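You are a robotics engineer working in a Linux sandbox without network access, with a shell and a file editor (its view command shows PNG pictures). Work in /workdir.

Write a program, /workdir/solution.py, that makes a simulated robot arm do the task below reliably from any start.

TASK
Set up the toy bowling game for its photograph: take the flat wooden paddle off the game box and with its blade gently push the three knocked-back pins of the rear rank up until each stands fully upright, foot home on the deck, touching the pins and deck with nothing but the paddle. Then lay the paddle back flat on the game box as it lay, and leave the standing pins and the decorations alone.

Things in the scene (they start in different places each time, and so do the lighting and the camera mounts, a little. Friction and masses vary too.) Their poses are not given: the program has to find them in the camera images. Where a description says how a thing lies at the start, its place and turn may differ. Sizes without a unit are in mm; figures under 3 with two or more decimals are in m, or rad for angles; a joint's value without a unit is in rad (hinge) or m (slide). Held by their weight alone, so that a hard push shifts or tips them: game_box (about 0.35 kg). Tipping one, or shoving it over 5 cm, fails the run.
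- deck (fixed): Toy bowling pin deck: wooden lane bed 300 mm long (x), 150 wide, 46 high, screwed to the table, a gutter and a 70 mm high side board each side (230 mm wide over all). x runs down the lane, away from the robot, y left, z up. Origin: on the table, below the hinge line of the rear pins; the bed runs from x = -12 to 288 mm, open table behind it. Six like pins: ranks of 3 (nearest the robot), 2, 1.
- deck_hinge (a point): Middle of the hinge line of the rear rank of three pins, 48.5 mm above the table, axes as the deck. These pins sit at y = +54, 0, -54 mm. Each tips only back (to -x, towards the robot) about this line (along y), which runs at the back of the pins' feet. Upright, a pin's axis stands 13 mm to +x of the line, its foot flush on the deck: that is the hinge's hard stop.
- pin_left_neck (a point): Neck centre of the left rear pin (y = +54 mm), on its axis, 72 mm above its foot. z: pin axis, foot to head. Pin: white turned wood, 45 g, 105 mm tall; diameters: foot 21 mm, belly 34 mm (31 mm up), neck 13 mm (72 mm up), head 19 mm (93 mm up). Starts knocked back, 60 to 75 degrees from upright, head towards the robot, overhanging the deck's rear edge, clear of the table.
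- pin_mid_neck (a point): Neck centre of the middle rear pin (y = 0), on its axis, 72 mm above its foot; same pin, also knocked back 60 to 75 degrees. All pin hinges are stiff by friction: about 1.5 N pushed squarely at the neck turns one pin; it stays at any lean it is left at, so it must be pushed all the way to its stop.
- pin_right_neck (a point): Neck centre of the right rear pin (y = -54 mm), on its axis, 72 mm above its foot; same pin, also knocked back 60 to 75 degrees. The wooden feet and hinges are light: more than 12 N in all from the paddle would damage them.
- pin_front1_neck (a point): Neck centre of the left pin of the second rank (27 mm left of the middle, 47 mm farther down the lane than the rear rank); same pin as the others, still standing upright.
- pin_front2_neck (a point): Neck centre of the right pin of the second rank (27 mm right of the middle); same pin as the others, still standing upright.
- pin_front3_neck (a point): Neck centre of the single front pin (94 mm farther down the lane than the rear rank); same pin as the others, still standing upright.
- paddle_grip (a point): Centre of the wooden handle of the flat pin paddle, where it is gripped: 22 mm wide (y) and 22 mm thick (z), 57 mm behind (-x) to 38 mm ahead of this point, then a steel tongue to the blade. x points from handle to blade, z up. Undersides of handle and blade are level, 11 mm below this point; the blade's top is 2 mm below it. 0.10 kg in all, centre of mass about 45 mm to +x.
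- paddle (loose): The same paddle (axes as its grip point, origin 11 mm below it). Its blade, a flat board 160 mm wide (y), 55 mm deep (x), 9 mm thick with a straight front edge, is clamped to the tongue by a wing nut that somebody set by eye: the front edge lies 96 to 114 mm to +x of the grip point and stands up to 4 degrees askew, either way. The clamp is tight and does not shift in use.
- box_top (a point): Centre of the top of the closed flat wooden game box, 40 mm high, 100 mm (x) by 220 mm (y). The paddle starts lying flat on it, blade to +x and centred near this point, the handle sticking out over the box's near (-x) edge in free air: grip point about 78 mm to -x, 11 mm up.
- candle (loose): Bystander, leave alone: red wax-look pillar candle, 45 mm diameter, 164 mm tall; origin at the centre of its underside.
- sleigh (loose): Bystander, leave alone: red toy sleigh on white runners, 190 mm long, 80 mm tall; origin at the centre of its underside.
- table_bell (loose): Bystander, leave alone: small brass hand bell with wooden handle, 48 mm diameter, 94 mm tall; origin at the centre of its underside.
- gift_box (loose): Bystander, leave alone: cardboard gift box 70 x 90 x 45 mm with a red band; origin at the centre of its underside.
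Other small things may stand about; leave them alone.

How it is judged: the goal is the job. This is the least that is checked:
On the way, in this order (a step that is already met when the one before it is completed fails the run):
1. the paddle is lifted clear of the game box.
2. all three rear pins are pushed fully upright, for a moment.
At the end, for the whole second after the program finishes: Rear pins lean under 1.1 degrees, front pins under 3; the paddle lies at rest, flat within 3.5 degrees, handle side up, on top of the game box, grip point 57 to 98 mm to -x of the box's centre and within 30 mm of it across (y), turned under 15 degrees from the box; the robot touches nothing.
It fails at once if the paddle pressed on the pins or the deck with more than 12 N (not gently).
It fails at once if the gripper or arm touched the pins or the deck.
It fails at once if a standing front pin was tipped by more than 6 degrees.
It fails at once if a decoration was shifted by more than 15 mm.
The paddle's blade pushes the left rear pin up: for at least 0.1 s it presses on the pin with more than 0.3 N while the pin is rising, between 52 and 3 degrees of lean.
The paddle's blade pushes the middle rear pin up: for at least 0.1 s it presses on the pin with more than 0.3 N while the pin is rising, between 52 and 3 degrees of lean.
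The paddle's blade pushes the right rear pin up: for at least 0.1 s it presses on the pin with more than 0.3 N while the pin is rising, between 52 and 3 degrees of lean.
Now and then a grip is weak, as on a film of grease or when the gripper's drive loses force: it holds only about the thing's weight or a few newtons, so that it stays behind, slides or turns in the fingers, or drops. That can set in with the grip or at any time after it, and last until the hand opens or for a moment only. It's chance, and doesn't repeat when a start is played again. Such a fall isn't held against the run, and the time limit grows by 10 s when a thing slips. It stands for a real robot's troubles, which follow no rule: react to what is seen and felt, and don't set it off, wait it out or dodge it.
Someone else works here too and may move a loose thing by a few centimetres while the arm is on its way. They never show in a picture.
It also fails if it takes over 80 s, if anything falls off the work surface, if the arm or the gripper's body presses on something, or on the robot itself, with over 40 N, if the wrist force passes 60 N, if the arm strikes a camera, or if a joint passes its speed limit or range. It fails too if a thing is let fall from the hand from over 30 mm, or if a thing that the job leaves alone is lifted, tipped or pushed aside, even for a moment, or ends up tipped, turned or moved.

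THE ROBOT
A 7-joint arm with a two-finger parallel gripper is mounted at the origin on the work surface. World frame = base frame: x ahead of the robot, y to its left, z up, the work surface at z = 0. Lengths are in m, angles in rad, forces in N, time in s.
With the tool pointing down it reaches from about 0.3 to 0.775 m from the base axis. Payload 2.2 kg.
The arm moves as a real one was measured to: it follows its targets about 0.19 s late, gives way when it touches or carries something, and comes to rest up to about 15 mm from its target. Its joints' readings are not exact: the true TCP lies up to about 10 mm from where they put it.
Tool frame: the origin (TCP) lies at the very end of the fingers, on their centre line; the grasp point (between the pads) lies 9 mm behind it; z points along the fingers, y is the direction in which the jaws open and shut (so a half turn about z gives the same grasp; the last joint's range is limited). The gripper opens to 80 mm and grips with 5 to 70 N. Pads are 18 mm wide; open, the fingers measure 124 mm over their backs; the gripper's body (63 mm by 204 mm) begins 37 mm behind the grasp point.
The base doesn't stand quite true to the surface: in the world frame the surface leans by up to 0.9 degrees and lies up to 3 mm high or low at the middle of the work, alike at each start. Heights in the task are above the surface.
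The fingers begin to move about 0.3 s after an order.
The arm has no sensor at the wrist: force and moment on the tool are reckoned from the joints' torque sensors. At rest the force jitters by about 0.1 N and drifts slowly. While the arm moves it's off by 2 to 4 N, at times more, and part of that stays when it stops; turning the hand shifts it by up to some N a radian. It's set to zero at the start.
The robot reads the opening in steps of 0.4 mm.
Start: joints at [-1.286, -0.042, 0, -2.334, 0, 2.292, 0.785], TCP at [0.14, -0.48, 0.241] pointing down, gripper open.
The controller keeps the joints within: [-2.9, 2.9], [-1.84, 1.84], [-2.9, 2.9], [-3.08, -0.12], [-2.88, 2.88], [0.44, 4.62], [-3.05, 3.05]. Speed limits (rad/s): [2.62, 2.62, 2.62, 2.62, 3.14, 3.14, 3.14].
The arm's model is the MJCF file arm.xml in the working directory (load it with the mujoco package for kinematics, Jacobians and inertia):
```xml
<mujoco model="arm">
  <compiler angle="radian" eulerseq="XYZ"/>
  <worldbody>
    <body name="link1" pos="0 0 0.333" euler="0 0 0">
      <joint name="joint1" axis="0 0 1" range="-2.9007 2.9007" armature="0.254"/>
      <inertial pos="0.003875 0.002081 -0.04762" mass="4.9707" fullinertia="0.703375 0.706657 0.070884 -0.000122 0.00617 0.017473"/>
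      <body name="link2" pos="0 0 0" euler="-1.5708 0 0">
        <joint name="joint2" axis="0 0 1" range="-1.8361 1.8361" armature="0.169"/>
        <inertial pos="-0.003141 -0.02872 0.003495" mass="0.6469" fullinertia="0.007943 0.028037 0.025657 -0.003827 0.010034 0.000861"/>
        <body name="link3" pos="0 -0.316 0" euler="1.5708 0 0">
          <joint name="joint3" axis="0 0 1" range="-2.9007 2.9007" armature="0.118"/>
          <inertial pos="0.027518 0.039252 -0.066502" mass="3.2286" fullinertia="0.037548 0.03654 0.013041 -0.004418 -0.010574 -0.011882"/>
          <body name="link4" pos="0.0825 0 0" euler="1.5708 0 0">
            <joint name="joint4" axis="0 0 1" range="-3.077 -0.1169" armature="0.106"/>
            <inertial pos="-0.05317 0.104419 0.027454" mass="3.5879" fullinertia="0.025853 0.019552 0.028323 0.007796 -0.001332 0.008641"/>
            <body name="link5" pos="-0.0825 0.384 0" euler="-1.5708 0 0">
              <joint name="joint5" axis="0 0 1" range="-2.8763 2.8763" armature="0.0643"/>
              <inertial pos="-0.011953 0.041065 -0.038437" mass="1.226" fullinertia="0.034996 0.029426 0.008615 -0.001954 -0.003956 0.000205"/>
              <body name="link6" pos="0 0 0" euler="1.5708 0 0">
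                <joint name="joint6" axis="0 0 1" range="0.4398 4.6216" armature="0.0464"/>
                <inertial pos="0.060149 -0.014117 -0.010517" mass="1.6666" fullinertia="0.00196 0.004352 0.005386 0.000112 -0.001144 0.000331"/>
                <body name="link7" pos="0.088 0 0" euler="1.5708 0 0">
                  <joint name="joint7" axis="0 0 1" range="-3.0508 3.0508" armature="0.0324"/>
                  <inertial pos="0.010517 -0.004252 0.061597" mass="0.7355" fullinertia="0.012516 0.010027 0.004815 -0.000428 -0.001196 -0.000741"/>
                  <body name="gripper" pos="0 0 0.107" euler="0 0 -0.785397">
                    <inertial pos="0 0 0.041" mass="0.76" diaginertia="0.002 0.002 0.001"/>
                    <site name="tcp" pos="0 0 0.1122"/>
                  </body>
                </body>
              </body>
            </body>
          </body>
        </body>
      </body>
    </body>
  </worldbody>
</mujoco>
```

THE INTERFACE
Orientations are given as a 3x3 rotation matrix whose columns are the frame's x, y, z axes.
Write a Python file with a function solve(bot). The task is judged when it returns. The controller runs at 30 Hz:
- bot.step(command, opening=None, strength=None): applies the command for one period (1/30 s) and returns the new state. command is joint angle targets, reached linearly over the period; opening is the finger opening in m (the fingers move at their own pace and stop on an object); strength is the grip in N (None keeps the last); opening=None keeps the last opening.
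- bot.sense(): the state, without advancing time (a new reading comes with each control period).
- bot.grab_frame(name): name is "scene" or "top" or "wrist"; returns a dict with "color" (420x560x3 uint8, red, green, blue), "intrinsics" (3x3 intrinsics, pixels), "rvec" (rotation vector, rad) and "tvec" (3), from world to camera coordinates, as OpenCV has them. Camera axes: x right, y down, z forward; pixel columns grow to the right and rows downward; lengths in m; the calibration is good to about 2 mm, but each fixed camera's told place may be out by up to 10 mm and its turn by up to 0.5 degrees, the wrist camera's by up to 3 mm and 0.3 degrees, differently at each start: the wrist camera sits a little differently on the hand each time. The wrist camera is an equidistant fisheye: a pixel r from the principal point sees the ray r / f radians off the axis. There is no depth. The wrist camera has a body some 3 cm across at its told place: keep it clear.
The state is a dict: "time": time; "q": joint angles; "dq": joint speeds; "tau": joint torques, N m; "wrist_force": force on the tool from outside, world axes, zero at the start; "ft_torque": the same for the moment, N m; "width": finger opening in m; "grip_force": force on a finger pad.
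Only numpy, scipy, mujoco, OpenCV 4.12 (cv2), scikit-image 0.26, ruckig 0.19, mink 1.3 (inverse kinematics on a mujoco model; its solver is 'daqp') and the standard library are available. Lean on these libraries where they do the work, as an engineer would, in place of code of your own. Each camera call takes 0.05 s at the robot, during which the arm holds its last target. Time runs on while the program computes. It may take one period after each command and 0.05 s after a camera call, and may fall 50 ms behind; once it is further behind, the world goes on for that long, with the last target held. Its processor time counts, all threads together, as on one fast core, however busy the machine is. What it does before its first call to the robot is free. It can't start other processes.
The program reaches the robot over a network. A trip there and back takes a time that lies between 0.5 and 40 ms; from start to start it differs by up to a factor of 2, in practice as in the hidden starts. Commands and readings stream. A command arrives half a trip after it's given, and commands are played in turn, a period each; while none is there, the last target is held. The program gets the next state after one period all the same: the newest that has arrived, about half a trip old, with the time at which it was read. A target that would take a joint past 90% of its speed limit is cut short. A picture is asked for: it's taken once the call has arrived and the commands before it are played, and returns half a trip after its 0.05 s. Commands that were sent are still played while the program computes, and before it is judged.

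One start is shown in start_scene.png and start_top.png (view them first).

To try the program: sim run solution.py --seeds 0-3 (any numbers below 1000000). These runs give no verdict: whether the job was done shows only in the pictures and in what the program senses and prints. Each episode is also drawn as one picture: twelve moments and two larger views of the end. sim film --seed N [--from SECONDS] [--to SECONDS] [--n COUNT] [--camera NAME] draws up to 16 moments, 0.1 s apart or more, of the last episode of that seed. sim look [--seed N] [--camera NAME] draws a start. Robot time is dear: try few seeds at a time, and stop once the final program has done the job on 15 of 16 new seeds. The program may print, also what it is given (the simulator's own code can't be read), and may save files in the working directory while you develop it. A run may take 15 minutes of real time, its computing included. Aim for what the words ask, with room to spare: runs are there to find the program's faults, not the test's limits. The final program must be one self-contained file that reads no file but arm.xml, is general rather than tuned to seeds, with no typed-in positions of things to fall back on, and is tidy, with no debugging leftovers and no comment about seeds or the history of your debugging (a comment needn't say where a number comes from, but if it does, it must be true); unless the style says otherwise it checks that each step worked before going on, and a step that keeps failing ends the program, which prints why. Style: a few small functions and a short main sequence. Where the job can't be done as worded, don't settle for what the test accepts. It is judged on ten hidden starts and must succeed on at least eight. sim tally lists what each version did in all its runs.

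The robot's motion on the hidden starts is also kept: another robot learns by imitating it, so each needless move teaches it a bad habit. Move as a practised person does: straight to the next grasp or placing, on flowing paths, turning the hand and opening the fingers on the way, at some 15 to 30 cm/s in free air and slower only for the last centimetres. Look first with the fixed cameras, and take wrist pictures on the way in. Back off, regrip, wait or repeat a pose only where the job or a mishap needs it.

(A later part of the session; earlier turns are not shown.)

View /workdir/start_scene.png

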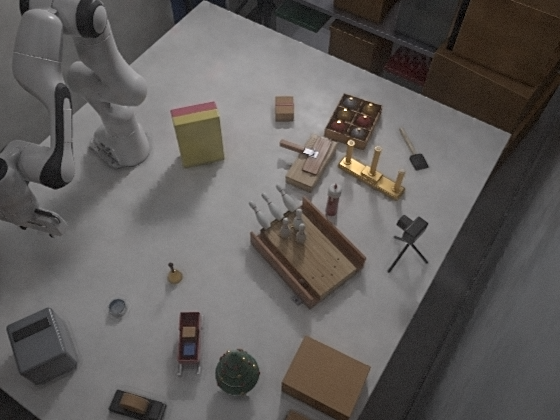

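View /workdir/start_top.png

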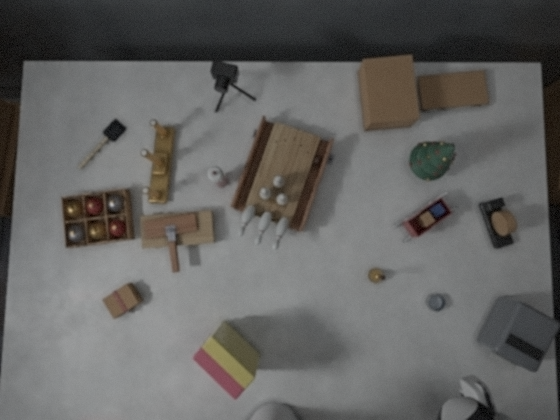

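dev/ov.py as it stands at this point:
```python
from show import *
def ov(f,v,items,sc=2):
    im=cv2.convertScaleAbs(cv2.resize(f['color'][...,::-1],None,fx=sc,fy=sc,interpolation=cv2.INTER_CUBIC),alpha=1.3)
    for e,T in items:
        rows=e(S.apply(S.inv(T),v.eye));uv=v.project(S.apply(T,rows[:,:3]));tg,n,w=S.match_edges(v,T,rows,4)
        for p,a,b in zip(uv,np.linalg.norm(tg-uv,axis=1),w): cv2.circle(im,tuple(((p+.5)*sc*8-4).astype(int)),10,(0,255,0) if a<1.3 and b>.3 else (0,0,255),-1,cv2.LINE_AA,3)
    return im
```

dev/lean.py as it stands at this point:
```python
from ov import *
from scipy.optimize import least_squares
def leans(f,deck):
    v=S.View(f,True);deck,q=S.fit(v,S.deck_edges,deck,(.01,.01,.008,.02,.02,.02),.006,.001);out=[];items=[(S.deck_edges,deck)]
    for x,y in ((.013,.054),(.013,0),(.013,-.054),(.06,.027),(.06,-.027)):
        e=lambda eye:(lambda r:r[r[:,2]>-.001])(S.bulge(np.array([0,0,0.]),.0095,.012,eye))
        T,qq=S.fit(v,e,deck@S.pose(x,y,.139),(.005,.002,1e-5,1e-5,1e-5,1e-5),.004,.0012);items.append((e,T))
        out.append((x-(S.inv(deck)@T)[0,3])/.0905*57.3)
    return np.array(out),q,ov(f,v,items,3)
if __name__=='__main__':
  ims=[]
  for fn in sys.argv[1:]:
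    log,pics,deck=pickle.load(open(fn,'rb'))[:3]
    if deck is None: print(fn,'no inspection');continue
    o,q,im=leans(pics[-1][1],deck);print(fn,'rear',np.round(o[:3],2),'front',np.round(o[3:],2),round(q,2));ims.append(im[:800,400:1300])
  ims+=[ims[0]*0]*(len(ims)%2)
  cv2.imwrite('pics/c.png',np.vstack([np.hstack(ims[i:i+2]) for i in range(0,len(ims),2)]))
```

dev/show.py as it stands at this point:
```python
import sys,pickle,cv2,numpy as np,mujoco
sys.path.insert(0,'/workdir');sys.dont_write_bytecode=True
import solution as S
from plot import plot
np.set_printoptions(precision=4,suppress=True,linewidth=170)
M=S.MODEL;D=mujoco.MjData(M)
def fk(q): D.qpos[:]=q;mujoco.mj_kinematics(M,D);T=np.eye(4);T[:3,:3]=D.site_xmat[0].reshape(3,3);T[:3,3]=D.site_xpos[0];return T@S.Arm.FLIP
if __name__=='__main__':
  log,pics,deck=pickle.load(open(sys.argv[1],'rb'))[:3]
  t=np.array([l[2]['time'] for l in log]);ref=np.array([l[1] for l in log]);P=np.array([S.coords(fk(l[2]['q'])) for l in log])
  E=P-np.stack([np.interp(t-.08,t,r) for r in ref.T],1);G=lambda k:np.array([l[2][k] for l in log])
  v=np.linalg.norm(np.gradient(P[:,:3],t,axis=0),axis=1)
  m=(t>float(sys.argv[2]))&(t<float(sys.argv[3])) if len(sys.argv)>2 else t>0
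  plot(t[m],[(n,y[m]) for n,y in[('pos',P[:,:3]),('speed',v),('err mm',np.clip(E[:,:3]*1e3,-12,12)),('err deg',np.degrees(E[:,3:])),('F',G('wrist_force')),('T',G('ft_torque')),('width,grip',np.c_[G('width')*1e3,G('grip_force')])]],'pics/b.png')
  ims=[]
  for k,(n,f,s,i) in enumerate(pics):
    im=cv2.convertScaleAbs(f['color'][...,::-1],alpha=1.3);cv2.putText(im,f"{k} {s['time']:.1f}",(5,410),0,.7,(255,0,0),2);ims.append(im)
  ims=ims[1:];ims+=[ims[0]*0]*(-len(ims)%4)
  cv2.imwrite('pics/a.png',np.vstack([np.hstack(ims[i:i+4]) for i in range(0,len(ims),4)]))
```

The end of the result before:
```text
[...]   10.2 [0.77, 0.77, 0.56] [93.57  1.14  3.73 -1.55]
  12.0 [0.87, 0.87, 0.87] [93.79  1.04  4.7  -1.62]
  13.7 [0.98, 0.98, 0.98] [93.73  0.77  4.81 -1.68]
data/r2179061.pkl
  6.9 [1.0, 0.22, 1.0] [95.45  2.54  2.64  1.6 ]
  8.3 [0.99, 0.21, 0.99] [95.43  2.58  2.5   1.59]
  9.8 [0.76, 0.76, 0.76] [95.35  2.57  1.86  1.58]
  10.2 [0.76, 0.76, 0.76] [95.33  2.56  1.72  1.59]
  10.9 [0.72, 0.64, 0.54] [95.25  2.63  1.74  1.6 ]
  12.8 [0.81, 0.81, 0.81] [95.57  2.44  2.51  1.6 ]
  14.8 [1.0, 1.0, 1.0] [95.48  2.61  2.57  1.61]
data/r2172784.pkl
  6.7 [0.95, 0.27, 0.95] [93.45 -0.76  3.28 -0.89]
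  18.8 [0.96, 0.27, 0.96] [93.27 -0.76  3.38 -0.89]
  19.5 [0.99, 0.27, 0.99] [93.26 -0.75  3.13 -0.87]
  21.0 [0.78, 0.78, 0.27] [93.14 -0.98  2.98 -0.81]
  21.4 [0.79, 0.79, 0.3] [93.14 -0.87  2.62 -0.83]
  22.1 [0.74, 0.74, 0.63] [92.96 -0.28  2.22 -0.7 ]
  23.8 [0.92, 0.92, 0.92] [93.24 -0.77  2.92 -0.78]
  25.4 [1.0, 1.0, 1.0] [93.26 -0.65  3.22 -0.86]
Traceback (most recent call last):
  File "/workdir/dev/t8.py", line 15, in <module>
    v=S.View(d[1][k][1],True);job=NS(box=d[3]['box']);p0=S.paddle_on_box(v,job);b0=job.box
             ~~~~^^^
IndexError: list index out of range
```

```bash
cd /workdir; cat > dev/lean2.py <<'E'
from ov import *
for fn in sys.argv[1:]:
    log,pics,deck=pickle.load(open(fn,'rb'))[:3]
    if deck is None: continue
    v=S.View(pics[-1][1],True);deck,q=S.fit(v,S.deck_edges,deck,(.01,.01,.008,.02,.003,.02),.006,.001);out=[]
    for x,y in ((.013,.054),(.013,0),(.013,-.054),(.06,.027),(.06,-.027)):
        X=[]
        for z,r,L,keep in((.139,.0095,.012,lambda r:r[:,2]>.002),(.077,.017,.037,lambda r:r[:,0]<.003)):
            e=lambda eye:(lambda r:r[keep(r)])(S.bulge(np.zeros(3),r,L,eye))
            T,qq=S.fit(v,e,deck@S.pose(x,y,z),(.005,.002,1e-5,1e-5,1e-5,1e-5),.004,.0015);X.append((S.inv(deck)@T)[0,3])
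        out.append((X[1]-X[0])/.062*57.3)
    out=np.array(out);print(fn,'rear minus front',np.round(out[:3]-out[3:].mean(),2),'front',np.round(out[3:],2))
E
(sim run dev/rec.py --seeds 13 >/tmp/oA &  sim run dev/rec.py --seeds 26 >/tmp/oB & sim run dev/rec.py --seeds 34 >/tmp/oD; wait); cat /tmp/oA /tmp/oB /tmp/oD;  python dev/lean.py $(grep -ho '/workdir/data/r.*pkl' /tmp/o[ABD]); python dev/lean2.py $(ls data/r2*.pkl | grep -v -e 216420 -e 2178642); python dev/show.py $(grep -ho '/workdir/data/r.*pkl' /tmp/oB)
```

View /workdir/pics/b.png

```text
seed 13: ran (22.02 s, 0.5 s of it while the program computed)
  peaks (forces smoothed over 0.04 s; joint_speed as a share of its limit): {'wrist_N': 6.92, 'joint_speed': 0.35}
  printed:
      found 5.1 True [ 0.395   0.3342  0.0589 -0.0481  0.0024 -0.0054] [-0.075   0.0118  0.0519]
      found 5.6 True [ 0.3945  0.3351  0.0586 -0.0477  0.001  -0.0054] [-0.0747  0.0118  0.0501]
    Pins on their stops, the blade +0.20 deg from square
      found 18.3 True [ 0.3948  0.3327  0.059  -0.0359  0.0023 -0.005 ] [-0.0748  0.0096  0.0633]
    Done: paddle +3, +10 mm and +3.6 deg from centred on its box
    end 18.3667
    /workdir/data/r2181444.pkl
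seed 13 drawn, picture: /workdir/pics/film_27_13.png
1 run
seed 26: ran (21.68 s, 0.47 s of it while the program computed)
  peaks (forces smoothed over 0.04 s; joint_speed as a share of its limit): {'wrist_N': 5.96, 'joint_speed': 0.48}
  printed:
      found 4.7 True [ 0.5909  0.21    0.0564 -0.0326  0.0016 -0.0078] [-0.0779 -0.0064 -0.0182]
      found 5.2 True [ 0.5901  0.2089  0.0561 -0.0363  0.002  -0.0112] [-0.0782 -0.0075 -0.0265]
    Pins on their stops, the blade +0.13 deg from square
      found 18.1 True [ 0.591   0.21    0.0592 -0.0379  0.0041 -0.0111] [-0.0777 -0.0056 -0.0266]
    Done: paddle +0, -6 mm and -1.5 deg from centred on its box
    end 18.1083
    /workdir/data/r2181627.pkl
seed 26 drawn, picture: /workdir/pics/film_26_26.png
1 run
seed 34: ran (20.29 s, 0.5 s of it while the program computed)
  peaks (forces smoothed over 0.04 s; joint_speed as a share of its limit): {'wrist_N': 7.01, 'joint_speed': 0.32}
  printed:
      found 4.5 True [ 0.4617  0.2737  0.0576  0.4236  0.0015 -0.0063] [-0.0784  0.0116  0.0279]
      found 5.1 True [ 0.4605  0.2742  0.0574  0.4254  0.0029 -0.0087] [-0.0794  0.0112  0.0278]
    Pins on their stops, the blade -0.08 deg from square
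      found 17.0 True [ 0.4624  0.275   0.0578  0.4203  0.004  -0.0079] [-0.0776  0.0118  0.0242]
    Done: paddle +0, +12 mm and +1.4 deg from centred on its box
    end 17.0083
    /workdir/data/r2181394.pkl
seed 34 drawn, picture: /workdir/pics/film_28_34.png
1 run
/workdir/data/r2181444.pkl rear [-0.27  0.09  0.07] front [-0.54 -0.29] 0.74
/workdir/data/r2181627.pkl rear [-0.81 -0.49 -0.35] front [-1.24 -0.91] 0.72
/workdir/data/r2181394.pkl rear [-0.2  -0.26 -0.2 ] front [-0.5  -0.03] 0.78
data/r216892.pkl rear minus front [ 0.01 -0.05  0.1 ] front [-0.91 -0.4 ]
data/r216893.pkl rear minus front [-0.32 -0.24 -0.35] front [-0.25  0.03]
data/r216894.pkl rear minus front [-0.2  -0.12 -0.25] front [ 0.64 -0.47]
data/r216952.pkl rear minus front [0.01 0.1  0.04] front [-0.91 -0.32]
data/r2172377.pkl rear minus front [0.81 3.41 1.63] front [-0.15 -0.37]
data/r2172784.pkl rear minus front [0.16 0.34 0.13] front [-0.21 -0.21]
data/r2172851.pkl rear minus front [-1.66 -1.68 -1.69] front [1.33 0.32]
data/r2175294.pkl rear minus front [-0.16 -0.17 -0.12] front [-0.64 -0.55]
data/r2175592.pkl rear minus front [-0.11  0.07 -0.12] front [-0.37 -0.01]
data/r2176092.pkl rear minus front [0.18 0.11 0.22] front [-1.02 -0.33]
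data/r2179061.pkl rear minus front [0.26 0.37 0.4 ] front [-1.09 -0.52]
data/r2179108.pkl rear minus front [0.53 0.44 0.46] front [-0.92 -0.85]
data/r2179242.pkl rear minus front [-0.08  0.06 -0.07] front [-0.49 -0.02]
data/r2181394.pkl rear minus front [-0.19 -0.26 -0.17] front [-0.7   0.17]
data/r2181444.pkl rear minus front [-0.5  -0.06 -0.31] front [-0.42 -0.24]
data/r2181627.pkl rear minus front [-0.31  0.15 -0.05] front [-0.99 -0.76]
```

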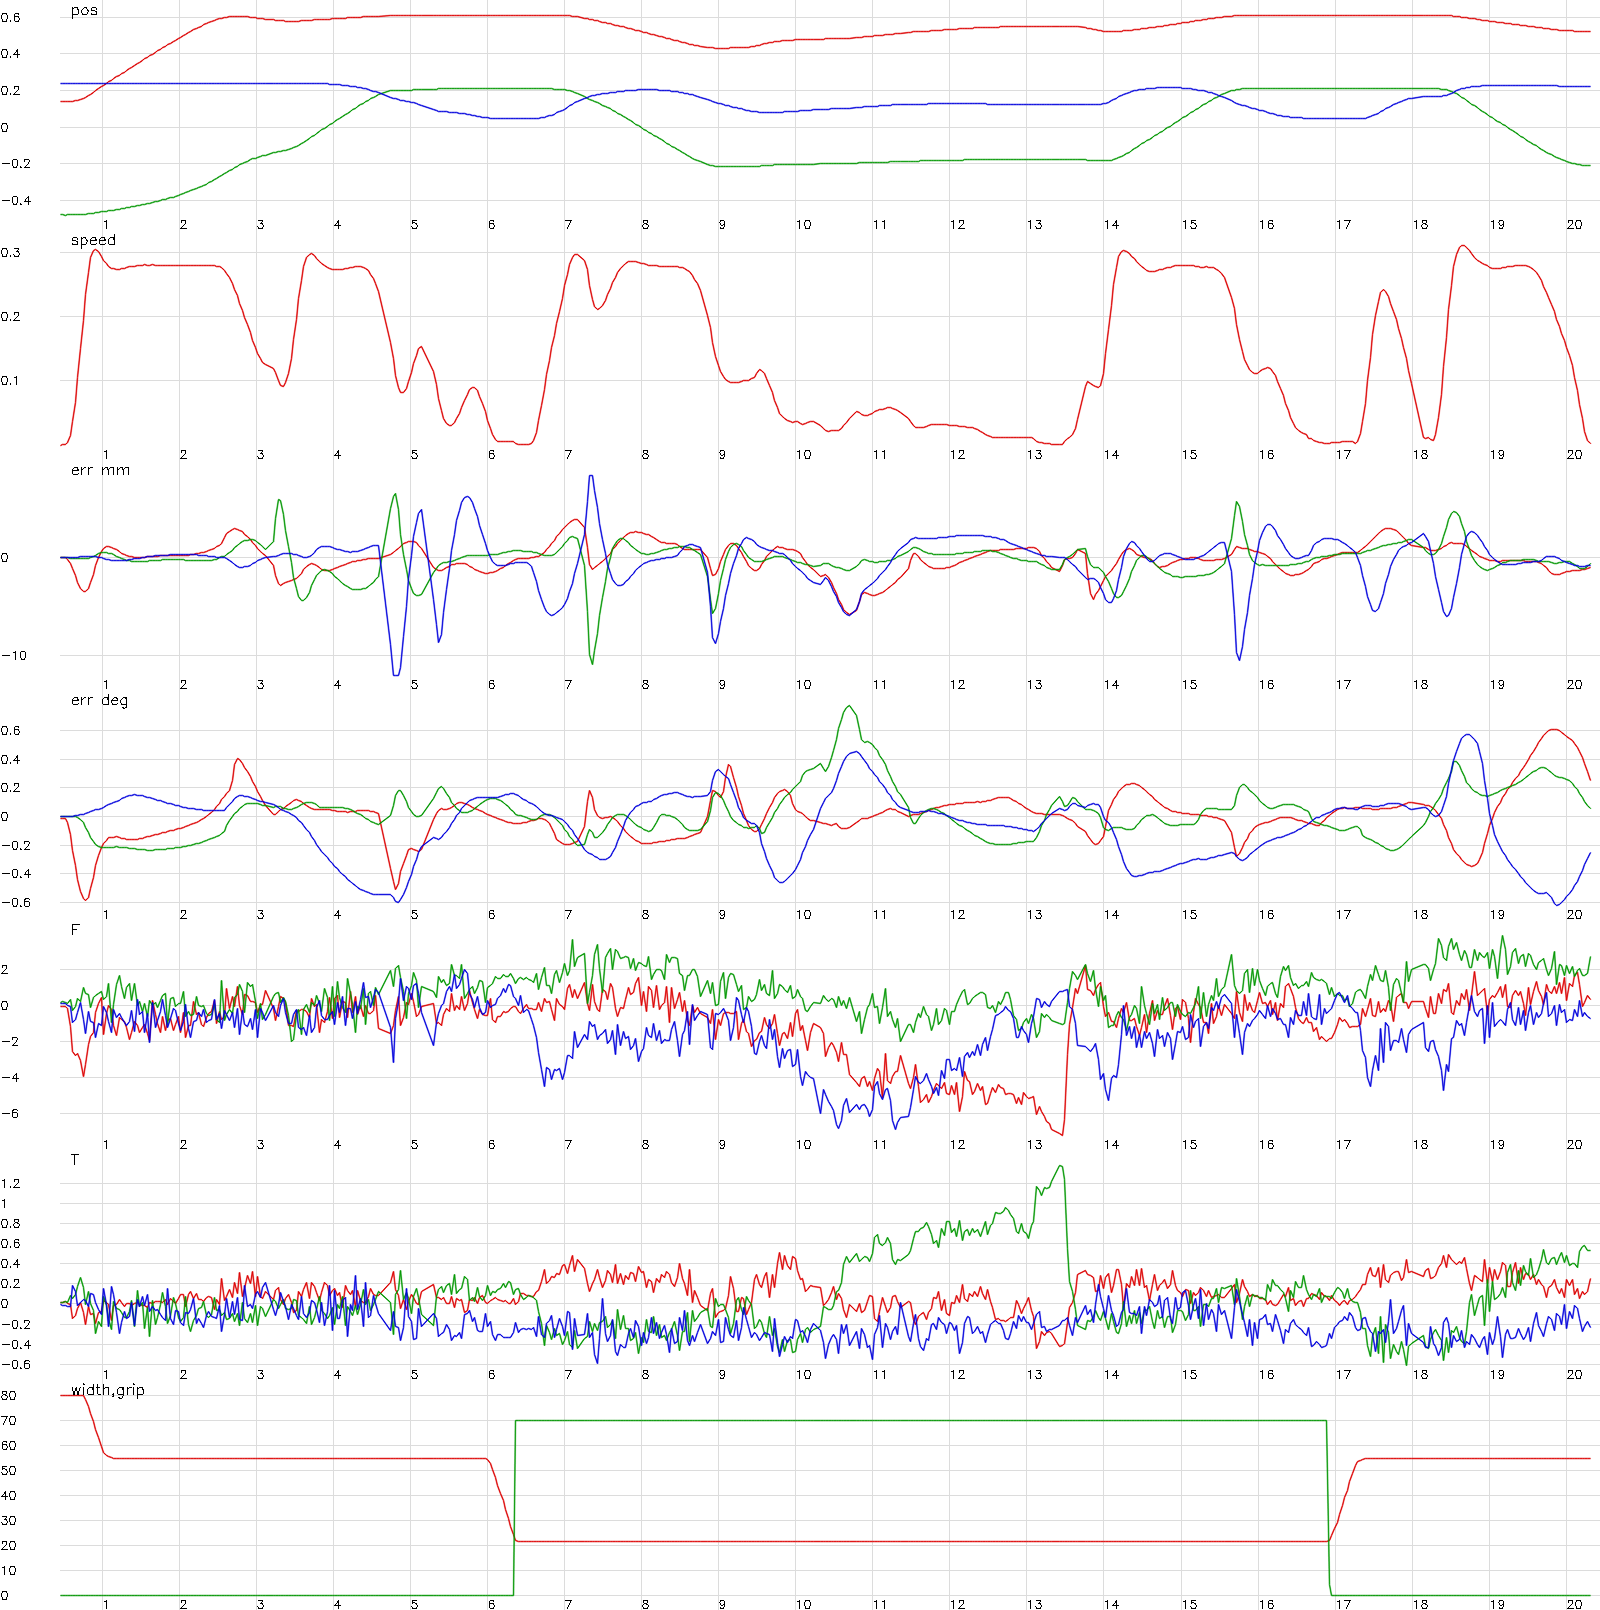

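```bash
cd /workdir; cat > dev/clear.py <<'E'
from ov import *
from types import SimpleNamespace as NS
from scipy.interpolate import BPoly
f0=pickle.load(open('data/cap0.pkl','rb'))['top'];J=[]
for l in open('/tmp/looks'):
    f=dict(f0,color=cv2.imread(l.strip())[...,::-1].copy());J.append(S.survey(NS(look=lambda c:S.View(f,False))))
cer=S.inv(S.pose(.255,.11,0,np.arctan2(.11,.1)));lo,hi=np.array([-.078,0,0]),np.array([.078,.055,.225])
def grid(a,b,n): return np.stack(np.meshgrid(*[np.linspace(x,y,k) for x,y,k in zip(a,b,n)]),-1).reshape(-1,3)
pts=np.vstack([grid([-.075,-.011,-.004],[.02,.011,.018],[4,2,2]),grid([-.032,-.102,.046],[.032,.102,.11],[2,9,3])])
def dist(frames):
    C=BPoly(np.array([S.coords(f) for f in frames])[:,None],[0,1])(np.linspace(0,1,16));P=np.vstack([S.apply(cer@S.pose(*c),pts) for c in C]);return np.linalg.norm(np.maximum(0,np.maximum(lo-P,P-hi)),axis=1).min()
keep=[j for i,j in enumerate(J) if i+10 not in(10,20,25,37,39)]
for H,up in((.25,.15),(.28,.2),(.3,.22),(.32,.24)):
    D=[];own=[]
    for a in keep:
        for b in keep:
            job=NS(deck=b.deck,held=S.pose(-.018,0,.007),blade=None);st=a.paddle@S.pose(.018,0,-.007);e=S.scooping(job,-.118)
            d=dist([S.raised(st,.03),S.at_height(st,H),S.raised(e,up),S.raised(e,.04)]);D.append(d)
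            if a is b: own.append(d)
    D=np.array(D);print(H,'cross <0,<10,<20mm',(D<=0).mean(),(D<.01).mean(),(D<.02).mean(),'own',np.sort(own)[:5])
E
python dev/clear.py
```

```text
0.25 cross <0,<10,<20mm 0.008 0.0288 0.0656 own [0.0007 0.0127 0.0291 0.0445 0.0682]
0.28 cross <0,<10,<20mm 0.0016 0.024 0.0592 own [0.0059 0.0127 0.0417 0.0445 0.0686]
0.3 cross <0,<10,<20mm 0.0 0.0112 0.0432 own [0.013  0.0136 0.0417 0.0464 0.0705]
0.32 cross <0,<10,<20mm 0.0 0.0 0.0208 own [0.0207 0.0242 0.0426 0.0524 0.0713]
```

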